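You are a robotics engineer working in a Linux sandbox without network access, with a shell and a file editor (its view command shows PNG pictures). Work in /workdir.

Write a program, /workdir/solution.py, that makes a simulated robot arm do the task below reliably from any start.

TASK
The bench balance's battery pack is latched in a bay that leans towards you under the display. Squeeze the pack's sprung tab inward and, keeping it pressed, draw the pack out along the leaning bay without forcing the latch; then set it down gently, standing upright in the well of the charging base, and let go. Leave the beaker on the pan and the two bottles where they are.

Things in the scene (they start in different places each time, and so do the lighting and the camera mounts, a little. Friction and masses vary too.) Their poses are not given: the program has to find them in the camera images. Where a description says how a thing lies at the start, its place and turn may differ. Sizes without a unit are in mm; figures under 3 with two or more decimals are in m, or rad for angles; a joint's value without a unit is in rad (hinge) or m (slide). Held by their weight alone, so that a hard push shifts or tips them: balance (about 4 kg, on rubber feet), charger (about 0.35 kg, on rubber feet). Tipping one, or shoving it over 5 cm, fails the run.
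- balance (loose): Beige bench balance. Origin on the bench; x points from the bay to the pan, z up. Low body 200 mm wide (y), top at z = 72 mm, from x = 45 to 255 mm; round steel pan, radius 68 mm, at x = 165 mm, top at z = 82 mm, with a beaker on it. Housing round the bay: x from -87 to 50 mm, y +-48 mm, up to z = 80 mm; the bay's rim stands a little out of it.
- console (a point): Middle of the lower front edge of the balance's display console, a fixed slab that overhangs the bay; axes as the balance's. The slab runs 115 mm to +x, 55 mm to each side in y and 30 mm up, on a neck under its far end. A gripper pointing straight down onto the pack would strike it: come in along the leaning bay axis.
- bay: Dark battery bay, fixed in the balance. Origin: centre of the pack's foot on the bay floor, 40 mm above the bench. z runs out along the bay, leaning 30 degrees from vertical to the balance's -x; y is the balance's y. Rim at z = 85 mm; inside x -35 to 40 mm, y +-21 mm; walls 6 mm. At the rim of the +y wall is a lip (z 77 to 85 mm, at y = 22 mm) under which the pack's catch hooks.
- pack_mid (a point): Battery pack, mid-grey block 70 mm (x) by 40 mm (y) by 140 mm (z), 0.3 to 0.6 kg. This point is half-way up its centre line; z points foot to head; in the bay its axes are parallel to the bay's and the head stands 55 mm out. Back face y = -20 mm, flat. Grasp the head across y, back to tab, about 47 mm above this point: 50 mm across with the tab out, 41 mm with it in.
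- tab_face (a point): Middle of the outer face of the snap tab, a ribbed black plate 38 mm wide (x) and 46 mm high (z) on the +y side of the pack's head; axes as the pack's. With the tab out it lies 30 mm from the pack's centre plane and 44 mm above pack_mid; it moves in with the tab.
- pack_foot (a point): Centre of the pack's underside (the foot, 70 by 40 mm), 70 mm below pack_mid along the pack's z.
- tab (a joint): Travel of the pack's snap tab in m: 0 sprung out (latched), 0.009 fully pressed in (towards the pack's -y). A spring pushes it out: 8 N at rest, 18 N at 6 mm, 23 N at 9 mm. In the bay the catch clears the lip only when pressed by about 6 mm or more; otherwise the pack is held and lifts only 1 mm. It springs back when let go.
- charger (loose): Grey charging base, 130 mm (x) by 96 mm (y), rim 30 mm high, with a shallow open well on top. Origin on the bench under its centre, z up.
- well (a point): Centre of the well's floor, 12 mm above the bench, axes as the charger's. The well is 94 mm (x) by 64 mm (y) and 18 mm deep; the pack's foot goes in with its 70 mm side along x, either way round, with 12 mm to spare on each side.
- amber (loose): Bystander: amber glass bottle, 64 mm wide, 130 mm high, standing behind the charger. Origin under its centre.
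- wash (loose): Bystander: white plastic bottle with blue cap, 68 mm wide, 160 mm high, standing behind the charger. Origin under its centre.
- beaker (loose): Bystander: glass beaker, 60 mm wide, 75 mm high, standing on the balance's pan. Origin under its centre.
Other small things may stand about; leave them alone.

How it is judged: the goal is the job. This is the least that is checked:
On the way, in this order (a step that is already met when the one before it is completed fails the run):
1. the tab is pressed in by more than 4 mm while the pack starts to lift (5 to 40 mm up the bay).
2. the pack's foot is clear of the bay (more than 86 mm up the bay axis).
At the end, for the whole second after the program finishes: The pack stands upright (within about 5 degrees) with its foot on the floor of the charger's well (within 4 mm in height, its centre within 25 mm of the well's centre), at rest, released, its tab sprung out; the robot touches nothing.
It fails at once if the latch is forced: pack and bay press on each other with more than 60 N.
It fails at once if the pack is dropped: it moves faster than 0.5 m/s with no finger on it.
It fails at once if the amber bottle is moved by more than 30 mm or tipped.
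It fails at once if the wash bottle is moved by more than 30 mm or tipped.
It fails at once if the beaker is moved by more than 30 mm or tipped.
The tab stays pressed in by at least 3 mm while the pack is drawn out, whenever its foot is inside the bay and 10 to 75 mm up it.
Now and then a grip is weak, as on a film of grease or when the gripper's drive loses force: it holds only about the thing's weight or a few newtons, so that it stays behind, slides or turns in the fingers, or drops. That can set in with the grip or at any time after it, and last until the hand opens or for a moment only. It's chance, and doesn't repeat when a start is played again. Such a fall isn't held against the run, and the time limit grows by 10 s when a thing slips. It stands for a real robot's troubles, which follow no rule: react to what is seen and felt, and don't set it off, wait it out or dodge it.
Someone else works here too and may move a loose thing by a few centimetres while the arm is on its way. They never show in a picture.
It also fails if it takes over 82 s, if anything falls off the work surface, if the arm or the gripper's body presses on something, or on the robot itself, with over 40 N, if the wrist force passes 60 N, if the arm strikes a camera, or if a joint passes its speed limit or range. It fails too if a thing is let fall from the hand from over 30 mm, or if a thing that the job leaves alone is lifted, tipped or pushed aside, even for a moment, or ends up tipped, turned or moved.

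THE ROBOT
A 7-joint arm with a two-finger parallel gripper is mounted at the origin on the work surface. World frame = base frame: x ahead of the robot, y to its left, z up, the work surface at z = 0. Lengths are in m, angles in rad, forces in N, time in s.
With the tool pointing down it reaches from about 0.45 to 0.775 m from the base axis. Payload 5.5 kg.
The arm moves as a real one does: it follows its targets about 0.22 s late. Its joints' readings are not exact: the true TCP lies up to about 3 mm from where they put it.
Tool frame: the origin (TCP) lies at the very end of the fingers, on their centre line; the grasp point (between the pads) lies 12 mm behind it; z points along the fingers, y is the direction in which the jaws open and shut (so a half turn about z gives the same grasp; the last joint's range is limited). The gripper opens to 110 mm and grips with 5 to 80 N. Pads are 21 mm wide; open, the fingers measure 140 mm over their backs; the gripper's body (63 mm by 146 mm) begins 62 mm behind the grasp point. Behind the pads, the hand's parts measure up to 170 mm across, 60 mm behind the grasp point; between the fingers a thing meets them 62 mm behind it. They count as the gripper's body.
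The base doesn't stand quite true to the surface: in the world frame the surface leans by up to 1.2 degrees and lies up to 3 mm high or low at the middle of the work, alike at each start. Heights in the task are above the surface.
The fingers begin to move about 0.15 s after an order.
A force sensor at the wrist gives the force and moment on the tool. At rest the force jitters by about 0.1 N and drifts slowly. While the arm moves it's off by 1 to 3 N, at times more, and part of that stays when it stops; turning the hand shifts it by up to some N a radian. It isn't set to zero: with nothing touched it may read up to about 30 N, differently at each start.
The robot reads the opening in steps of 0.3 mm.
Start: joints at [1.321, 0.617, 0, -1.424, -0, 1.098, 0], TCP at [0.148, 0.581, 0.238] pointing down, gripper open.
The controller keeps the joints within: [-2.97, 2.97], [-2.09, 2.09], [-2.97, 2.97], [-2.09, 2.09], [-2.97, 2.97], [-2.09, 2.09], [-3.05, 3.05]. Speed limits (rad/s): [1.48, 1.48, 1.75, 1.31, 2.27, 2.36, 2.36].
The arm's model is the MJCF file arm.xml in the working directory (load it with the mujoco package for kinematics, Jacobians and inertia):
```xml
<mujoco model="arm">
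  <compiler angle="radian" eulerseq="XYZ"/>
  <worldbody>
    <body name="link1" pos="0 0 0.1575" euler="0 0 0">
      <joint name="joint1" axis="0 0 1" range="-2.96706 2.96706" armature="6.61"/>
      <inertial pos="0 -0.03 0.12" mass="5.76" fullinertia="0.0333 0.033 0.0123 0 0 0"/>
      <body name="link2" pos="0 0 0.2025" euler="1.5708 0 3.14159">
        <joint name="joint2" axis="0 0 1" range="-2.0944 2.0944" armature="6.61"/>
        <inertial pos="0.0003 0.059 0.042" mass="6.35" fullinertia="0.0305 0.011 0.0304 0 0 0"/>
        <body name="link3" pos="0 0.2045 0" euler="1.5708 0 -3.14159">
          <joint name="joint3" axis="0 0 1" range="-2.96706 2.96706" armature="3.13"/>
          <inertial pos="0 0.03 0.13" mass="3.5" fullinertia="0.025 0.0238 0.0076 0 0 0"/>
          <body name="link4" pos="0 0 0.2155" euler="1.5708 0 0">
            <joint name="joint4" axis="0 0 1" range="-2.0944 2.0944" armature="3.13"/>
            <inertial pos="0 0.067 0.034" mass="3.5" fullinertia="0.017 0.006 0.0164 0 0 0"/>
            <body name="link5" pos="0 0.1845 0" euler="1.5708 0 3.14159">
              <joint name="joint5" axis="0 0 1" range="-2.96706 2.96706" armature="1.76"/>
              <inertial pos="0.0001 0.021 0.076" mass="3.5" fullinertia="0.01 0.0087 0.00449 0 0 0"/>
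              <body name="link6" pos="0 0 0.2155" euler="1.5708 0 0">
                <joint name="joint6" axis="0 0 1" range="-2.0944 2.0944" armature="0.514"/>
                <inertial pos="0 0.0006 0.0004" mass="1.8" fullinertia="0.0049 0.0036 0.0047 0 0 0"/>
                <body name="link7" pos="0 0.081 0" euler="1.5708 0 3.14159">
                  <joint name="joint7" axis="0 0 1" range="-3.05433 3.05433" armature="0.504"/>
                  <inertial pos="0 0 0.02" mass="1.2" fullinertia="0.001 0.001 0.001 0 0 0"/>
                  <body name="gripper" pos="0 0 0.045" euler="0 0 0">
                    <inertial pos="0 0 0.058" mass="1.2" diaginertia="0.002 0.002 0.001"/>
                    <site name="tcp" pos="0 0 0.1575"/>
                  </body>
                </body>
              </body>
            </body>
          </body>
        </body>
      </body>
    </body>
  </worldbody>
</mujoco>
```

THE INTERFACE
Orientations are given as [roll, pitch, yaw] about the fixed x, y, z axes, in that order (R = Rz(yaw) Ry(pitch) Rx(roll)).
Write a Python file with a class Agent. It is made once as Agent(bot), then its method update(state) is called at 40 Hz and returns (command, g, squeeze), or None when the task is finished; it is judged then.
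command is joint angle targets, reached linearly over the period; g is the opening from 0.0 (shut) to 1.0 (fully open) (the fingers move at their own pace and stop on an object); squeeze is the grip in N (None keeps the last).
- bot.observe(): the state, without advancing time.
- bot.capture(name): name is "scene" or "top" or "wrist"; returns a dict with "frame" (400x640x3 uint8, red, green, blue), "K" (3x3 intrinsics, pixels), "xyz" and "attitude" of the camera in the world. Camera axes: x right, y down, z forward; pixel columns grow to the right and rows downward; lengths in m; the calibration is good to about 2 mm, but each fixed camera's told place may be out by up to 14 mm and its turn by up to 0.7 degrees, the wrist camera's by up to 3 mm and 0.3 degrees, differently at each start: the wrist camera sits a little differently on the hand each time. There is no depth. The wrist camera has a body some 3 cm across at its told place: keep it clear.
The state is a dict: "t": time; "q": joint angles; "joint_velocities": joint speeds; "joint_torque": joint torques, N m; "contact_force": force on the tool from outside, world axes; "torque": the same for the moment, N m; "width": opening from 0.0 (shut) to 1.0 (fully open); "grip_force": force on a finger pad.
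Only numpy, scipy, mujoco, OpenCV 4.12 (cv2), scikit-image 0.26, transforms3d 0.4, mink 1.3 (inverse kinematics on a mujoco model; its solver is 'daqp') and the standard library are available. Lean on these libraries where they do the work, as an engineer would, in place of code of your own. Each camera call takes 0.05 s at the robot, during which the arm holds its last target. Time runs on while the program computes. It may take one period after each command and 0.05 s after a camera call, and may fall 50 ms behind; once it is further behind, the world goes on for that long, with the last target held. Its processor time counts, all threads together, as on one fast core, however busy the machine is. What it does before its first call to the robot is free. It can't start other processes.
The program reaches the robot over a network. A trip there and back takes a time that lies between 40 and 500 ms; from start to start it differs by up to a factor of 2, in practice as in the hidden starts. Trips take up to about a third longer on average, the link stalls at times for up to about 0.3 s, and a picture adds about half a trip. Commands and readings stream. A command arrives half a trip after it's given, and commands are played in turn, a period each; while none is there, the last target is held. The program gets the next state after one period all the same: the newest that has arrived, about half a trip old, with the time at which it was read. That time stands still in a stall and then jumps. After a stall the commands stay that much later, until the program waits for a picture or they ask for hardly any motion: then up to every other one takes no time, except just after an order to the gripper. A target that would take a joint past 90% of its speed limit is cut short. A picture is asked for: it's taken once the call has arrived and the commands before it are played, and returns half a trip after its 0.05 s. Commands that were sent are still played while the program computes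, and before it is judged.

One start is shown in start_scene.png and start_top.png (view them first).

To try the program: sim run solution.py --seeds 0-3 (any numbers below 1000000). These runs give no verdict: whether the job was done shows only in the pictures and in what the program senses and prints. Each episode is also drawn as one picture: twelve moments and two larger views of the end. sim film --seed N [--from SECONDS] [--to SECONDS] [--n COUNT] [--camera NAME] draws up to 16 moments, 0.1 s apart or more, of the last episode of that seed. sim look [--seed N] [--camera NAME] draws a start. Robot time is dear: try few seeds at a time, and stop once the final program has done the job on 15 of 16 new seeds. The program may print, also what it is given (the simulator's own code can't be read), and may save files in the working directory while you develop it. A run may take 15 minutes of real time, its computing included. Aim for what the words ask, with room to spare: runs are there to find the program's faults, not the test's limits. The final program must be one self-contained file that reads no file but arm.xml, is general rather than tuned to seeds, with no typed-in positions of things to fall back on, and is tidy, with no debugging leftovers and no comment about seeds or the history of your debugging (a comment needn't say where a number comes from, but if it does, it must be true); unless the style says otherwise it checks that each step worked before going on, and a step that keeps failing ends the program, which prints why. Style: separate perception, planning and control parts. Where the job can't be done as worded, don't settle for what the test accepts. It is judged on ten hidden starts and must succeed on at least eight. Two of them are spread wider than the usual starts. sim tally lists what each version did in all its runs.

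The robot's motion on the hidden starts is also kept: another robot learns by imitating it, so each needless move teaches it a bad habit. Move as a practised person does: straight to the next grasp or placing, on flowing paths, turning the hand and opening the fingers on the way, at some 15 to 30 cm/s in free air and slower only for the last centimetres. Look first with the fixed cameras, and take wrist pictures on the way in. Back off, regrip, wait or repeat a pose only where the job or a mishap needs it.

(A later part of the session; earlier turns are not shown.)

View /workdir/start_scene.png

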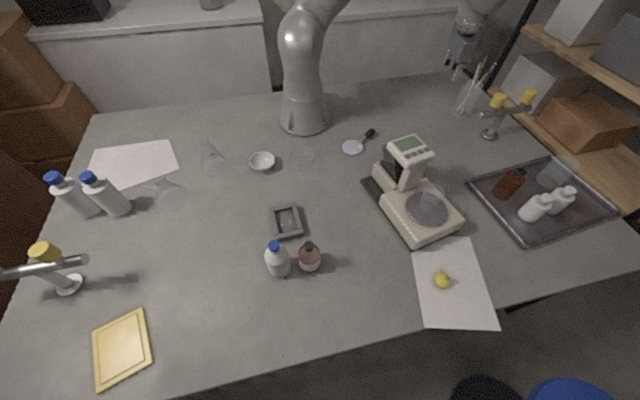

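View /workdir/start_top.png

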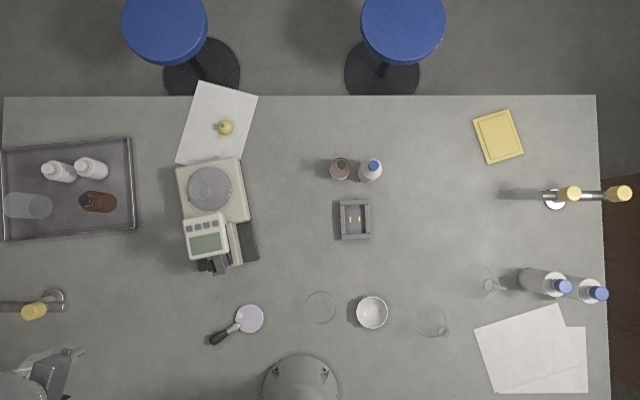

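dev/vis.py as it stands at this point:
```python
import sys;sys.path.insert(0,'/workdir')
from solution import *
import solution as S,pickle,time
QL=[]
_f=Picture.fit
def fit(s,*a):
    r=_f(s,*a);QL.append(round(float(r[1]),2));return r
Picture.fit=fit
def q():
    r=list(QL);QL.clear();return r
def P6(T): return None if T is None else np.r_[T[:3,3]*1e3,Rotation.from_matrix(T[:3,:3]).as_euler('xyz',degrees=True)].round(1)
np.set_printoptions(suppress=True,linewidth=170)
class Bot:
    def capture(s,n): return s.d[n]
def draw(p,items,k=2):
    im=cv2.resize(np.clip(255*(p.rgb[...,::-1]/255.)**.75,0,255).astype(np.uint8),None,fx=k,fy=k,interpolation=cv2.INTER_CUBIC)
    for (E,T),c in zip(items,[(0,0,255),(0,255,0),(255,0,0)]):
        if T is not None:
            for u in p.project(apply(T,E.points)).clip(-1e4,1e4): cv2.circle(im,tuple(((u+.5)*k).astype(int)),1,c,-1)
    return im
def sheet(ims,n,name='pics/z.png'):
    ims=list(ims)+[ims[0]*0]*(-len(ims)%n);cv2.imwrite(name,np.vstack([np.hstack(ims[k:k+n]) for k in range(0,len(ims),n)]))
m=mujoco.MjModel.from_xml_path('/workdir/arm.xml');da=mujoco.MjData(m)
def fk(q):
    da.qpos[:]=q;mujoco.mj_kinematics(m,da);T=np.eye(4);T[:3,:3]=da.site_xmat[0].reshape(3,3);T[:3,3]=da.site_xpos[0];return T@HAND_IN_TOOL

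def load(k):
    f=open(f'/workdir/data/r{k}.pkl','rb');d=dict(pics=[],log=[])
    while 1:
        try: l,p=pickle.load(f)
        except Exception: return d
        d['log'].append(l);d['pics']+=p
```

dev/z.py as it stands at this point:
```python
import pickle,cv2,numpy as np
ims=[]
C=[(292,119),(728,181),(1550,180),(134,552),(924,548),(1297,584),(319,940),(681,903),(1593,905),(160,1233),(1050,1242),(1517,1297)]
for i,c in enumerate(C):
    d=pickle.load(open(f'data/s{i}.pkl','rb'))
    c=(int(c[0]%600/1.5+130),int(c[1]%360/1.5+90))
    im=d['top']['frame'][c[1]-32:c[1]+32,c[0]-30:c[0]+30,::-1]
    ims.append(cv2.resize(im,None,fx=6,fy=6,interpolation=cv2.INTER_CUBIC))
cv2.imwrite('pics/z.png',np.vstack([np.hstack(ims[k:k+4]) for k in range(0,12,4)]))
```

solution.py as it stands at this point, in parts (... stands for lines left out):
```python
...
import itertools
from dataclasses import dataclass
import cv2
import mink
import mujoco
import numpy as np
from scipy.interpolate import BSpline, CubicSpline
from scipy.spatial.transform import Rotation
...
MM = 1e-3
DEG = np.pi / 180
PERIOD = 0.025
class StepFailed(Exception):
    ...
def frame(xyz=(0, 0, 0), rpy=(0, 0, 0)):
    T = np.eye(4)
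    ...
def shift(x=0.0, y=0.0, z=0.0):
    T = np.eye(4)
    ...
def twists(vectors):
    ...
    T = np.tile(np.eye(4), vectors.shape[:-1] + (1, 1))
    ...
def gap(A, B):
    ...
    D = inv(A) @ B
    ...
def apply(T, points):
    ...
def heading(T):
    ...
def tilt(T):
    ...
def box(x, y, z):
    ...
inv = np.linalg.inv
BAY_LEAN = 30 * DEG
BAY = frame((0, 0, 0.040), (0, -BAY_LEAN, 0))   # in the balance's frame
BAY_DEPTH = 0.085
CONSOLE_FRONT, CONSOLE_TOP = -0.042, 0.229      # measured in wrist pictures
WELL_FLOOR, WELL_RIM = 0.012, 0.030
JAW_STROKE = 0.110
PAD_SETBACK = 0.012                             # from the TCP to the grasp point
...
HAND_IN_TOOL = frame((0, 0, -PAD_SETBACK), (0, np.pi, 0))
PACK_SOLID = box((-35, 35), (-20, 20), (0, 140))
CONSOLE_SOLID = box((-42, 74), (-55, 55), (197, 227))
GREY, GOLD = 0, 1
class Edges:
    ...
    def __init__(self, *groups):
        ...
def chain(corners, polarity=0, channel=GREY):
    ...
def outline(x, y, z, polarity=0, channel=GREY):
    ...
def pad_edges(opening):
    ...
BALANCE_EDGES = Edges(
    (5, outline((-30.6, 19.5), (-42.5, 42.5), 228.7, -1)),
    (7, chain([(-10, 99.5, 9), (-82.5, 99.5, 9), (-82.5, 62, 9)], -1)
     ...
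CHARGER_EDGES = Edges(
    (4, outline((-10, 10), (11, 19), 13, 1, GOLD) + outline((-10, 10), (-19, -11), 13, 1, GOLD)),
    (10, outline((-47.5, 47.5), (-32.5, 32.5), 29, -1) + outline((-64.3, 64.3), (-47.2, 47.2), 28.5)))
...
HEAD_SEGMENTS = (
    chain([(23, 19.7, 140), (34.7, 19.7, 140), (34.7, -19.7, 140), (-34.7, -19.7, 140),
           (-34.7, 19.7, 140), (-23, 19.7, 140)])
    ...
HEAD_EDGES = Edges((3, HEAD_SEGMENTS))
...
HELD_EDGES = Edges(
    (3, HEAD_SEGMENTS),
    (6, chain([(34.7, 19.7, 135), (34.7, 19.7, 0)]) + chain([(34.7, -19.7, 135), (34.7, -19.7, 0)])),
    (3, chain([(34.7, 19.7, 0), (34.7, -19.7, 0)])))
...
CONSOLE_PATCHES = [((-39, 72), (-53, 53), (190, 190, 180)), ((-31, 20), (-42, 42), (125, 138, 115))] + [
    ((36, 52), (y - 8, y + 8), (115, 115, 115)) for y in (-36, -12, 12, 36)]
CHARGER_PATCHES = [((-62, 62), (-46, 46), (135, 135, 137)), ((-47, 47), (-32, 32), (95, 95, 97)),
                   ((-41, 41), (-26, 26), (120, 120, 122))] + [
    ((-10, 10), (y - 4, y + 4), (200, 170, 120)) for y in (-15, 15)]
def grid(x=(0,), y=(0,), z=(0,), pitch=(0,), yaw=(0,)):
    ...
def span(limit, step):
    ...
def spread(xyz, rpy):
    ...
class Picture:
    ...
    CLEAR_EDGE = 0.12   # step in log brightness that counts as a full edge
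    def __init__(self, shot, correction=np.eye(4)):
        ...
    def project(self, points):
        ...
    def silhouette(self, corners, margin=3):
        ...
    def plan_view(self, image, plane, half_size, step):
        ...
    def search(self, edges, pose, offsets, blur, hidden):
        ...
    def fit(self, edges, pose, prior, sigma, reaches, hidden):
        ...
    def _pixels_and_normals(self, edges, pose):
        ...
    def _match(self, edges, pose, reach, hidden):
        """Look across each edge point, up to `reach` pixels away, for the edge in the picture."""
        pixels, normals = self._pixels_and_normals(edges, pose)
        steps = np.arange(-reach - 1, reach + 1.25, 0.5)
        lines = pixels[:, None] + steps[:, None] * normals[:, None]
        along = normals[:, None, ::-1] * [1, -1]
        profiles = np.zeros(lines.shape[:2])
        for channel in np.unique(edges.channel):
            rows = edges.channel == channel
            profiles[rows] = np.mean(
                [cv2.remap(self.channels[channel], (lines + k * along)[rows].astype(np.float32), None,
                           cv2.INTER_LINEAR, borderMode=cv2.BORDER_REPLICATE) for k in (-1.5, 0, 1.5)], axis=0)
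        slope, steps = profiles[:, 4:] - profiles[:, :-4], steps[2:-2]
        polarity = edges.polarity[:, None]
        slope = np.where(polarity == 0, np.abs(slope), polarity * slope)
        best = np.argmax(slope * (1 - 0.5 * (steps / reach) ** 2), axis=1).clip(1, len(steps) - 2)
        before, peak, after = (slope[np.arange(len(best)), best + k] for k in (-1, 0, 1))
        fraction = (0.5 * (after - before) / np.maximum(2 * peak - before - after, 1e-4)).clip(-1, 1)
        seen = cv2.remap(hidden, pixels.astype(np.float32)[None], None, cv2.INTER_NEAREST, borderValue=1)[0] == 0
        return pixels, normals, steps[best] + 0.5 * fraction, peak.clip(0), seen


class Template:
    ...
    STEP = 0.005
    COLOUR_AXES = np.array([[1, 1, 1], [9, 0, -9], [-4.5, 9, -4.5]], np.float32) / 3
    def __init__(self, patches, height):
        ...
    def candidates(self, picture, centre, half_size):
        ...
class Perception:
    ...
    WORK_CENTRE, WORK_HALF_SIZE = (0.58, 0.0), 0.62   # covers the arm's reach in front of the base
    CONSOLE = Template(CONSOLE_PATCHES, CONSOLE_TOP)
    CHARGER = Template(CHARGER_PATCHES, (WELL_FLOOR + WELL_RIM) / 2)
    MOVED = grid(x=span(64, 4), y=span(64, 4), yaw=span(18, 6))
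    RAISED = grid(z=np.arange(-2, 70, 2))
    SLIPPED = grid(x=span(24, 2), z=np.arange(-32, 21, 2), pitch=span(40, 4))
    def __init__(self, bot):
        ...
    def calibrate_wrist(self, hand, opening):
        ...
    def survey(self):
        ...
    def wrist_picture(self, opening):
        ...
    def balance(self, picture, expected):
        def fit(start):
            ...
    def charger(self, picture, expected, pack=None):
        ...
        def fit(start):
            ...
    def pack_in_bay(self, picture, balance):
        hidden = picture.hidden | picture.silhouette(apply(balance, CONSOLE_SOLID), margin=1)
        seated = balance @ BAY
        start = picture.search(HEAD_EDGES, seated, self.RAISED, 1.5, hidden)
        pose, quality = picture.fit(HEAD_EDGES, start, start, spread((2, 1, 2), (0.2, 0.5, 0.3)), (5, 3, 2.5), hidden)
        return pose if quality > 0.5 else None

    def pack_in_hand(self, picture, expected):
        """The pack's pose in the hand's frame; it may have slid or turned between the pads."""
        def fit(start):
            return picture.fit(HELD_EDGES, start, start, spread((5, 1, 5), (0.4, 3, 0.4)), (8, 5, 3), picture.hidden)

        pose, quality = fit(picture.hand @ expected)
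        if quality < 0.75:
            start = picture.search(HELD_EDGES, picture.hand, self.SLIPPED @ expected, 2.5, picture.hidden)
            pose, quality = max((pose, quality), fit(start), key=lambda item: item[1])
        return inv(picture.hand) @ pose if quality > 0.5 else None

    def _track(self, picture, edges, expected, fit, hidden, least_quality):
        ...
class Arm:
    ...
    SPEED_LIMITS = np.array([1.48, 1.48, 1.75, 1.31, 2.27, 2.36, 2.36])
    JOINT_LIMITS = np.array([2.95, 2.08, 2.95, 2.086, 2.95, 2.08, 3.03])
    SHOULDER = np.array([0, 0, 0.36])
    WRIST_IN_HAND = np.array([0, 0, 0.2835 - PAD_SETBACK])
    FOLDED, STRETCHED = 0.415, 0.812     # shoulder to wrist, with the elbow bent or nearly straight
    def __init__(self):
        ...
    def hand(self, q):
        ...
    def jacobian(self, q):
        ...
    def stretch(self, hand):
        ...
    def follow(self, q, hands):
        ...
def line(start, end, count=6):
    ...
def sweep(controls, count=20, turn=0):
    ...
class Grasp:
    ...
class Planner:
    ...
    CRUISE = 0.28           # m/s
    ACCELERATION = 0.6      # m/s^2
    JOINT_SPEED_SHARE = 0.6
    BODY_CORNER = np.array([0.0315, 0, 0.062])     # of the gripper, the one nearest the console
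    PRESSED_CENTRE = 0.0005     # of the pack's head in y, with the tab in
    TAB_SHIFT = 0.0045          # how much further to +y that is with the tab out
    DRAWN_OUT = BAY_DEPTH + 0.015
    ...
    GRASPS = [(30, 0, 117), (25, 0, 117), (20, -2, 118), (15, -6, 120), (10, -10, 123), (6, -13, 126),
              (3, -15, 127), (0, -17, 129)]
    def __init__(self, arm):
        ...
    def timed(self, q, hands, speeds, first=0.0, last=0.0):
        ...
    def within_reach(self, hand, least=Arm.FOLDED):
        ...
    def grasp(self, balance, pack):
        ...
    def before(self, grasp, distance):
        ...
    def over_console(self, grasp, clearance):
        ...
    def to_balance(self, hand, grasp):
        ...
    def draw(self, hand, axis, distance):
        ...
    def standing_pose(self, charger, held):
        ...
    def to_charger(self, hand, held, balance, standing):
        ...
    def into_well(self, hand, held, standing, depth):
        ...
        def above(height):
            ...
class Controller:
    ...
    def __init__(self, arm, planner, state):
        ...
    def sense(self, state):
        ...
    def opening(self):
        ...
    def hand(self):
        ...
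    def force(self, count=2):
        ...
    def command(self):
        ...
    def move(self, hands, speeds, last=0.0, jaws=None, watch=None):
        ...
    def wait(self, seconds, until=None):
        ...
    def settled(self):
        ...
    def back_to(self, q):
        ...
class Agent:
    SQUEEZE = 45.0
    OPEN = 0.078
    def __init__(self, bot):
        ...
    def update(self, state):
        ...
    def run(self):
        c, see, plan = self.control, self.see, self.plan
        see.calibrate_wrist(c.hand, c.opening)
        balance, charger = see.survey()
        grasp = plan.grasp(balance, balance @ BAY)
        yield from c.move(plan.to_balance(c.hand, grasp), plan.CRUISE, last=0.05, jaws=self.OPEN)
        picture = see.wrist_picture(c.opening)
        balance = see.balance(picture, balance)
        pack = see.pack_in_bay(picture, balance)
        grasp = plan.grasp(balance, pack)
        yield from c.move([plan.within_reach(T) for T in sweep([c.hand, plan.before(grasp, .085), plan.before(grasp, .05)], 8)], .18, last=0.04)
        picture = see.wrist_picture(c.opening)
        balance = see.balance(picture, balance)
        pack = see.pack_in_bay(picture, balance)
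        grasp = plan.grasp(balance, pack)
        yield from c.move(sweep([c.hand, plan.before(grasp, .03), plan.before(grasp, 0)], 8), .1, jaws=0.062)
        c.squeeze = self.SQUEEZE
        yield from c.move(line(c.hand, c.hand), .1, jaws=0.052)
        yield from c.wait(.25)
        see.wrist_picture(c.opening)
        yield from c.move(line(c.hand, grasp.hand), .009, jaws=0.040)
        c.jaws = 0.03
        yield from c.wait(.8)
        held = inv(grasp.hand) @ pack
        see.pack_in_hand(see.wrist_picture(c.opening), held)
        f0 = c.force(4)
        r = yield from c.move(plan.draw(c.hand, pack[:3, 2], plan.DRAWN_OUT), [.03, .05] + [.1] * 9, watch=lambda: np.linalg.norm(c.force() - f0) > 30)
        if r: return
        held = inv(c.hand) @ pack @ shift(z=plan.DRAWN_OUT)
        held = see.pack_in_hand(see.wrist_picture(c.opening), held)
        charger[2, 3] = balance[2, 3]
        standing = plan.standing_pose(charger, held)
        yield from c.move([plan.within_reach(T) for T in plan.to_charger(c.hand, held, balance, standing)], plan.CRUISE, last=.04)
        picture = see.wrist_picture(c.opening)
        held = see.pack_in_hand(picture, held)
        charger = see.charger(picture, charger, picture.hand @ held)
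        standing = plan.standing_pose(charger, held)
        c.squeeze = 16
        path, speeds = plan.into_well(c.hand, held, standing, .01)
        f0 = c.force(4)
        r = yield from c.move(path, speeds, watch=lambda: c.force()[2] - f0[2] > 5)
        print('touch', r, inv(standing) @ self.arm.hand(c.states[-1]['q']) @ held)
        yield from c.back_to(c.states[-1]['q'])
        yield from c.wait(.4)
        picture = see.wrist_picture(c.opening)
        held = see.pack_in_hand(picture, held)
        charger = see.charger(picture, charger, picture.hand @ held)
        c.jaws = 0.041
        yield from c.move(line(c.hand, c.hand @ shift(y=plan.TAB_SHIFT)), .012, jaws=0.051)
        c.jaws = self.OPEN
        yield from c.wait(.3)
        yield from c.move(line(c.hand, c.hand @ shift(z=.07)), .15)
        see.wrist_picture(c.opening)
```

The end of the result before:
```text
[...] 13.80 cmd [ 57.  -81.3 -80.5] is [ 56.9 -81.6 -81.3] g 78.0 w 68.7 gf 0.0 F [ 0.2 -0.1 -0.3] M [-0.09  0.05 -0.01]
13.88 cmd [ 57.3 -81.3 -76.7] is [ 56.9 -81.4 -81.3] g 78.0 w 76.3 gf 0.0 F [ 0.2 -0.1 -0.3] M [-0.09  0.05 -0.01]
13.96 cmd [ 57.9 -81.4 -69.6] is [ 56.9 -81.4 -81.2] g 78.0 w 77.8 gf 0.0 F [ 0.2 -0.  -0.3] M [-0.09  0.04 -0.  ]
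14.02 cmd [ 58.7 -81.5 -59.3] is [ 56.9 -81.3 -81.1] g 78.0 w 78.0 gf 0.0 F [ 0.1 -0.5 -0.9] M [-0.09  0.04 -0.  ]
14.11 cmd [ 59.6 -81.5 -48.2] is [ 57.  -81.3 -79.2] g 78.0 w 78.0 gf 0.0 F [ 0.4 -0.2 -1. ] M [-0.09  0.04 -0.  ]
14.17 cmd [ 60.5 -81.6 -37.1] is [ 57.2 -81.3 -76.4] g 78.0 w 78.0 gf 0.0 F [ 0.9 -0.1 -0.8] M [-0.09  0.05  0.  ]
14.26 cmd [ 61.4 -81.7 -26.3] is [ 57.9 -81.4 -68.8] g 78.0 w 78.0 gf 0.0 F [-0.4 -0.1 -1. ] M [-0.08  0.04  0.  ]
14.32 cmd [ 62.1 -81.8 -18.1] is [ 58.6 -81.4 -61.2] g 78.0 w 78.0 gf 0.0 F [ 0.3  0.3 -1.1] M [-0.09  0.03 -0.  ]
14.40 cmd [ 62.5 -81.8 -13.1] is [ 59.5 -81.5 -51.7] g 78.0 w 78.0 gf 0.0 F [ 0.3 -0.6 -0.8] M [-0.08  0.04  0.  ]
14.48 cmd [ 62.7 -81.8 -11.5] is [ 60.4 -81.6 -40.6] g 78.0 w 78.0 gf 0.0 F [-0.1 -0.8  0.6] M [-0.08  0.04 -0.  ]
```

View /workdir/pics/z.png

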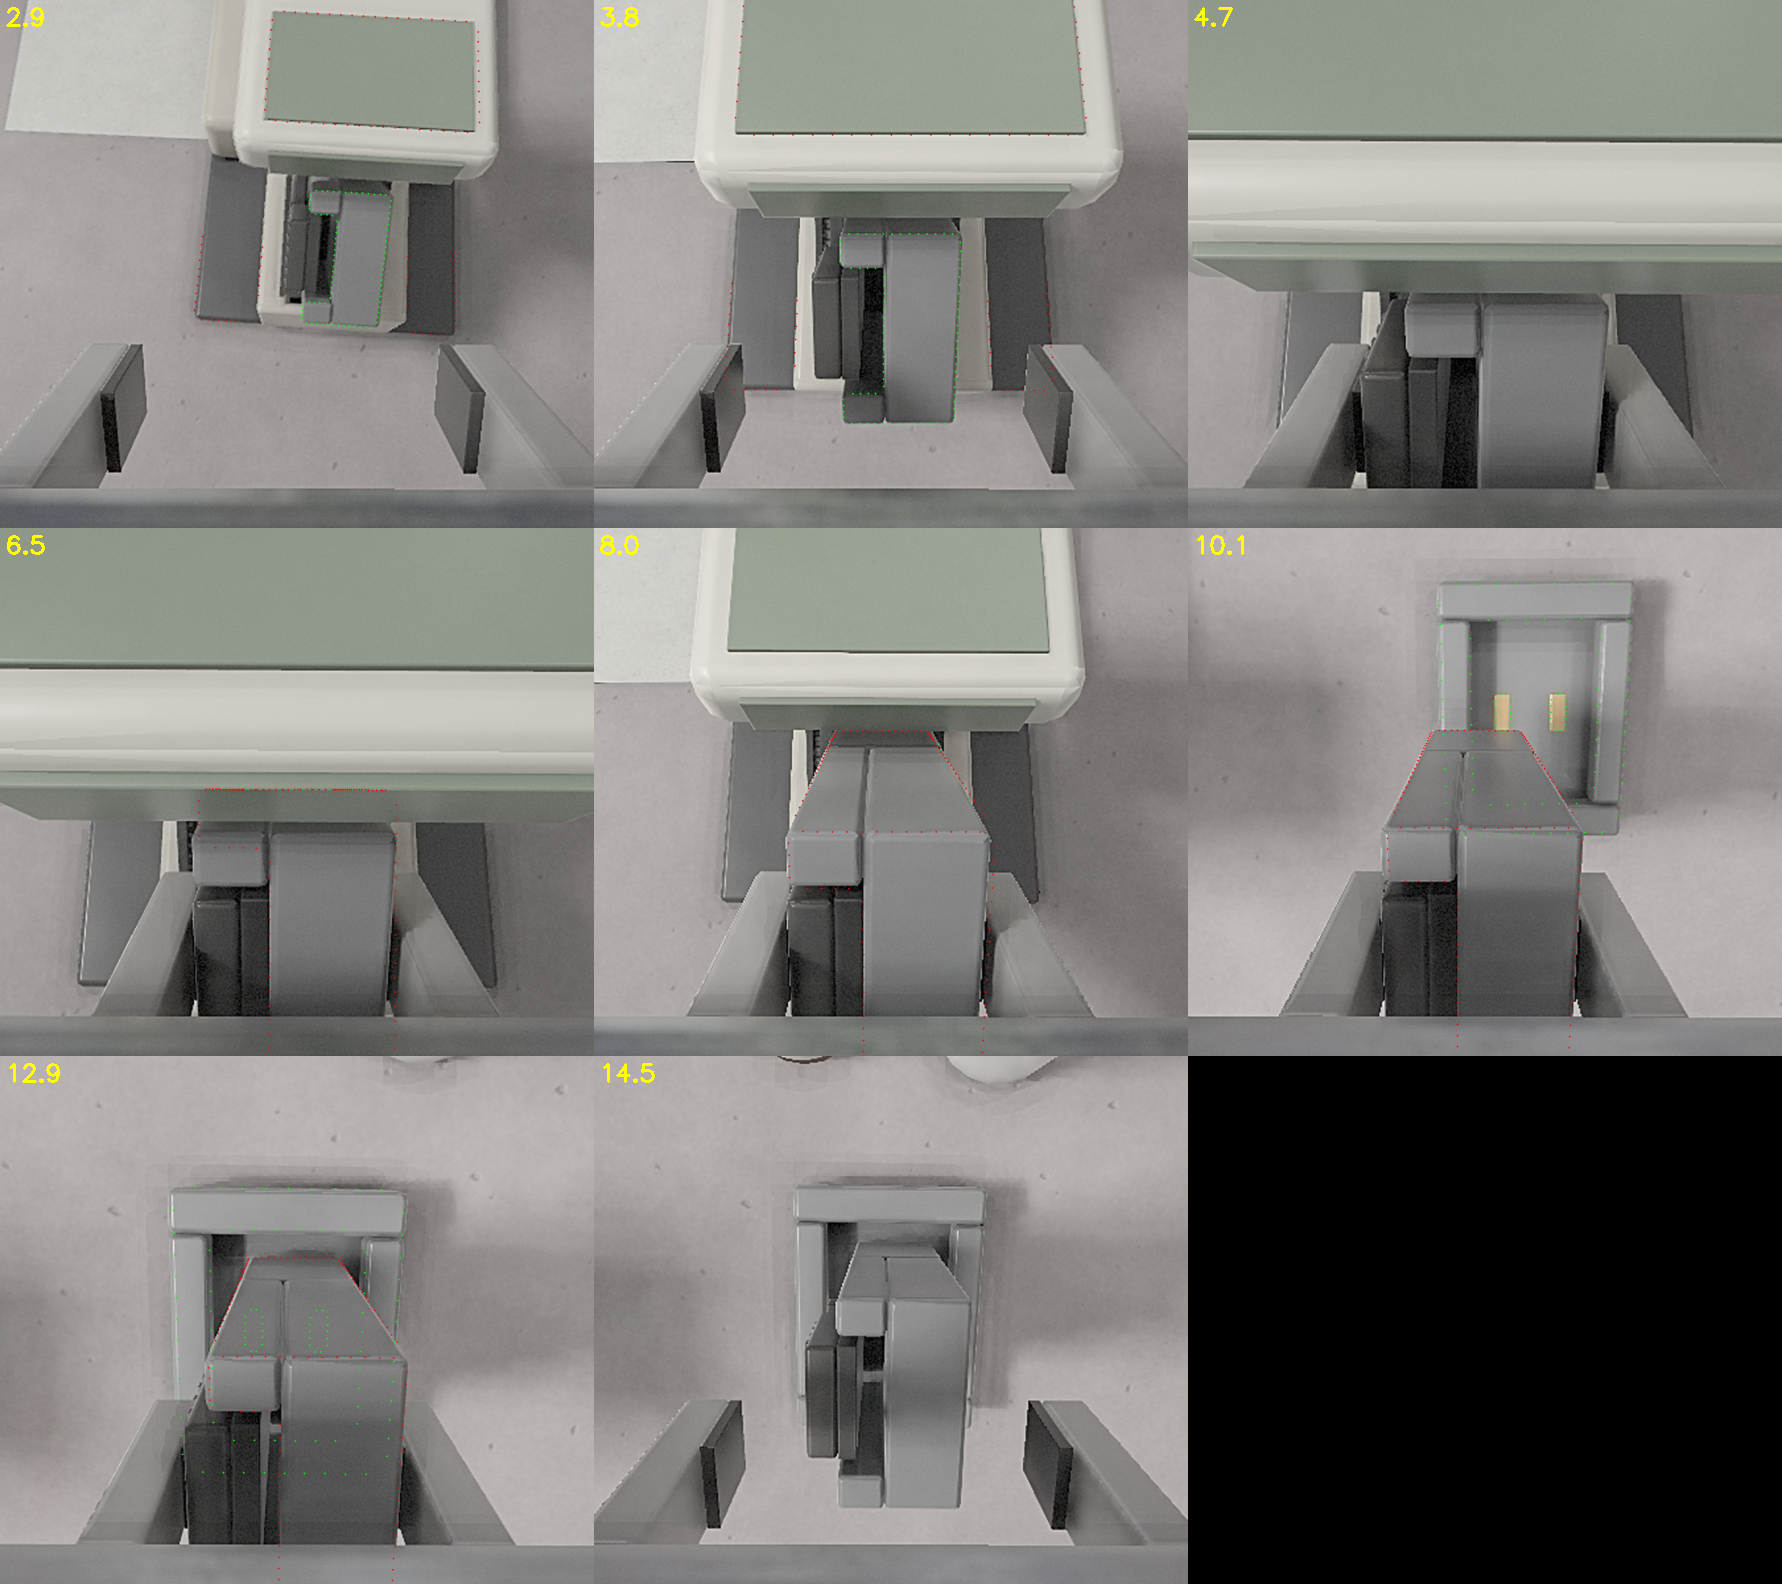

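```bash
cd /workdir; python - <<'E'
s=open('dev/p1.py').read()
s=s.replace("        slope, steps = profiles[:, 4:]","        profiles = np.exp(profiles - profiles.mean(axis=1, keepdims=True))\n        slope, steps = profiles[:, 4:]")
open('dev/p1.py','w').write(s)
E
cat dev/p[0-3].py > solution.py; cat > dev/t3.py <<'E'
from vis import *
d=load(2);b=Bot();pe=Perception(b);ims=[]
for c in d['pics'][2:]:
  for n,a,r in c.get('calls',[]):
    pe.correction=c['corr'];pe.hand_in_camera=c['hic'];b.d={'wrist':c};p=pe.wrist_picture(c['w']*.11)
    if n=='balance':
        x=a[0]
        for _ in range(3): x=pe.balance(p,x);print(n,P6(x),q(),P6(inv(x@BAY)@pe.pack_in_bay(p,x)),q())
        ims.append(draw(p,[(BALANCE_EDGES,x)],3)[:1200,500:1400])
    if n=='pack_in_hand' and c['t']>7:
        x=a[0];print('start',P6(inv(x)))
        for _ in range(3): x=pe.pack_in_hand(p,x);print(n,P6(inv(x)),q())
        ims.append(draw(p,[(HELD_EDGES,p.hand@x)],3)[:1200,500:1400])
sheet([ims[0],ims[1],ims[2][300:].repeat(1,0),ims[3][300:]][:2],2);cv2.imwrite('pics/z.png',np.vstack([np.hstack(ims[:2])[:800],np.hstack(ims[2:4])[350:]]))
E
python dev/t3.py
```

View /workdir/pics/z.png

```text
balance [604.1 168.4  -2.8  -0.4   0.1 -16.2] [0.9] [ 0.6  0.8 -2.8 -0.1 -0.   0. ] [0.97]
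balance [604.1 168.4  -2.8  -0.4   0.1 -16.2] [0.9] [ 0.6  0.8 -2.8 -0.1 -0.   0. ] [0.97]
balance [604.1 168.4  -2.8  -0.4   0.1 -16.2] [0.9] [ 0.6  0.8 -2.8 -0.1 -0.   0. ] [0.97]
balance [604.1 169.2  -6.1  -0.6   0.4 -16. ] [0.98] [ 0.6  0.1 -1.2 -0.  -0.  -0. ] [0.95]
balance [604.1 169.2  -6.1  -0.6   0.4 -16. ] [0.98] [ 0.6  0.1 -1.2 -0.  -0.  -0. ] [0.95]
balance [604.1 169.2  -6.1  -0.6   0.4 -16. ] [0.98] [ 0.6  0.1 -1.2 -0.  -0.  -0. ] [0.95]
start [ -0.    0.5 117.    0.    0.    0. ]
pack_in_hand [ -0.4   0.4 112.9  -0.1  -1.1  -0.1] [0.74, 0.54]
pack_in_hand [ -1.    0.4 110.7  -0.3  -1.3  -0.1] [0.77]
pack_in_hand [ -1.1   0.4 110.   -0.4  -1.4  -0. ] [0.78]
start [ -0.5   0.5 112.5  -0.2  -1.2  -0. ]
pack_in_hand [  0.8   0.4 119.2   0.   -1.    0. ] [0.92]
pack_in_hand [  0.9   0.4 119.7   0.1  -0.9   0.1] [0.89]
pack_in_hand [  0.9   0.4 119.7   0.1  -0.9   0. ] [0.89]
start [  0.8   0.5 119.2   0.   -0.9   0. ]
pack_in_hand [  0.2   2.5 116.8   0.1  -1.    0.3] [0.88]
pack_in_hand [  0.2   2.4 116.4   0.2  -1.    0.3] [0.83]
pack_in_hand [  0.1   2.4 116.4   0.3  -1.    0.3] [0.83]
```

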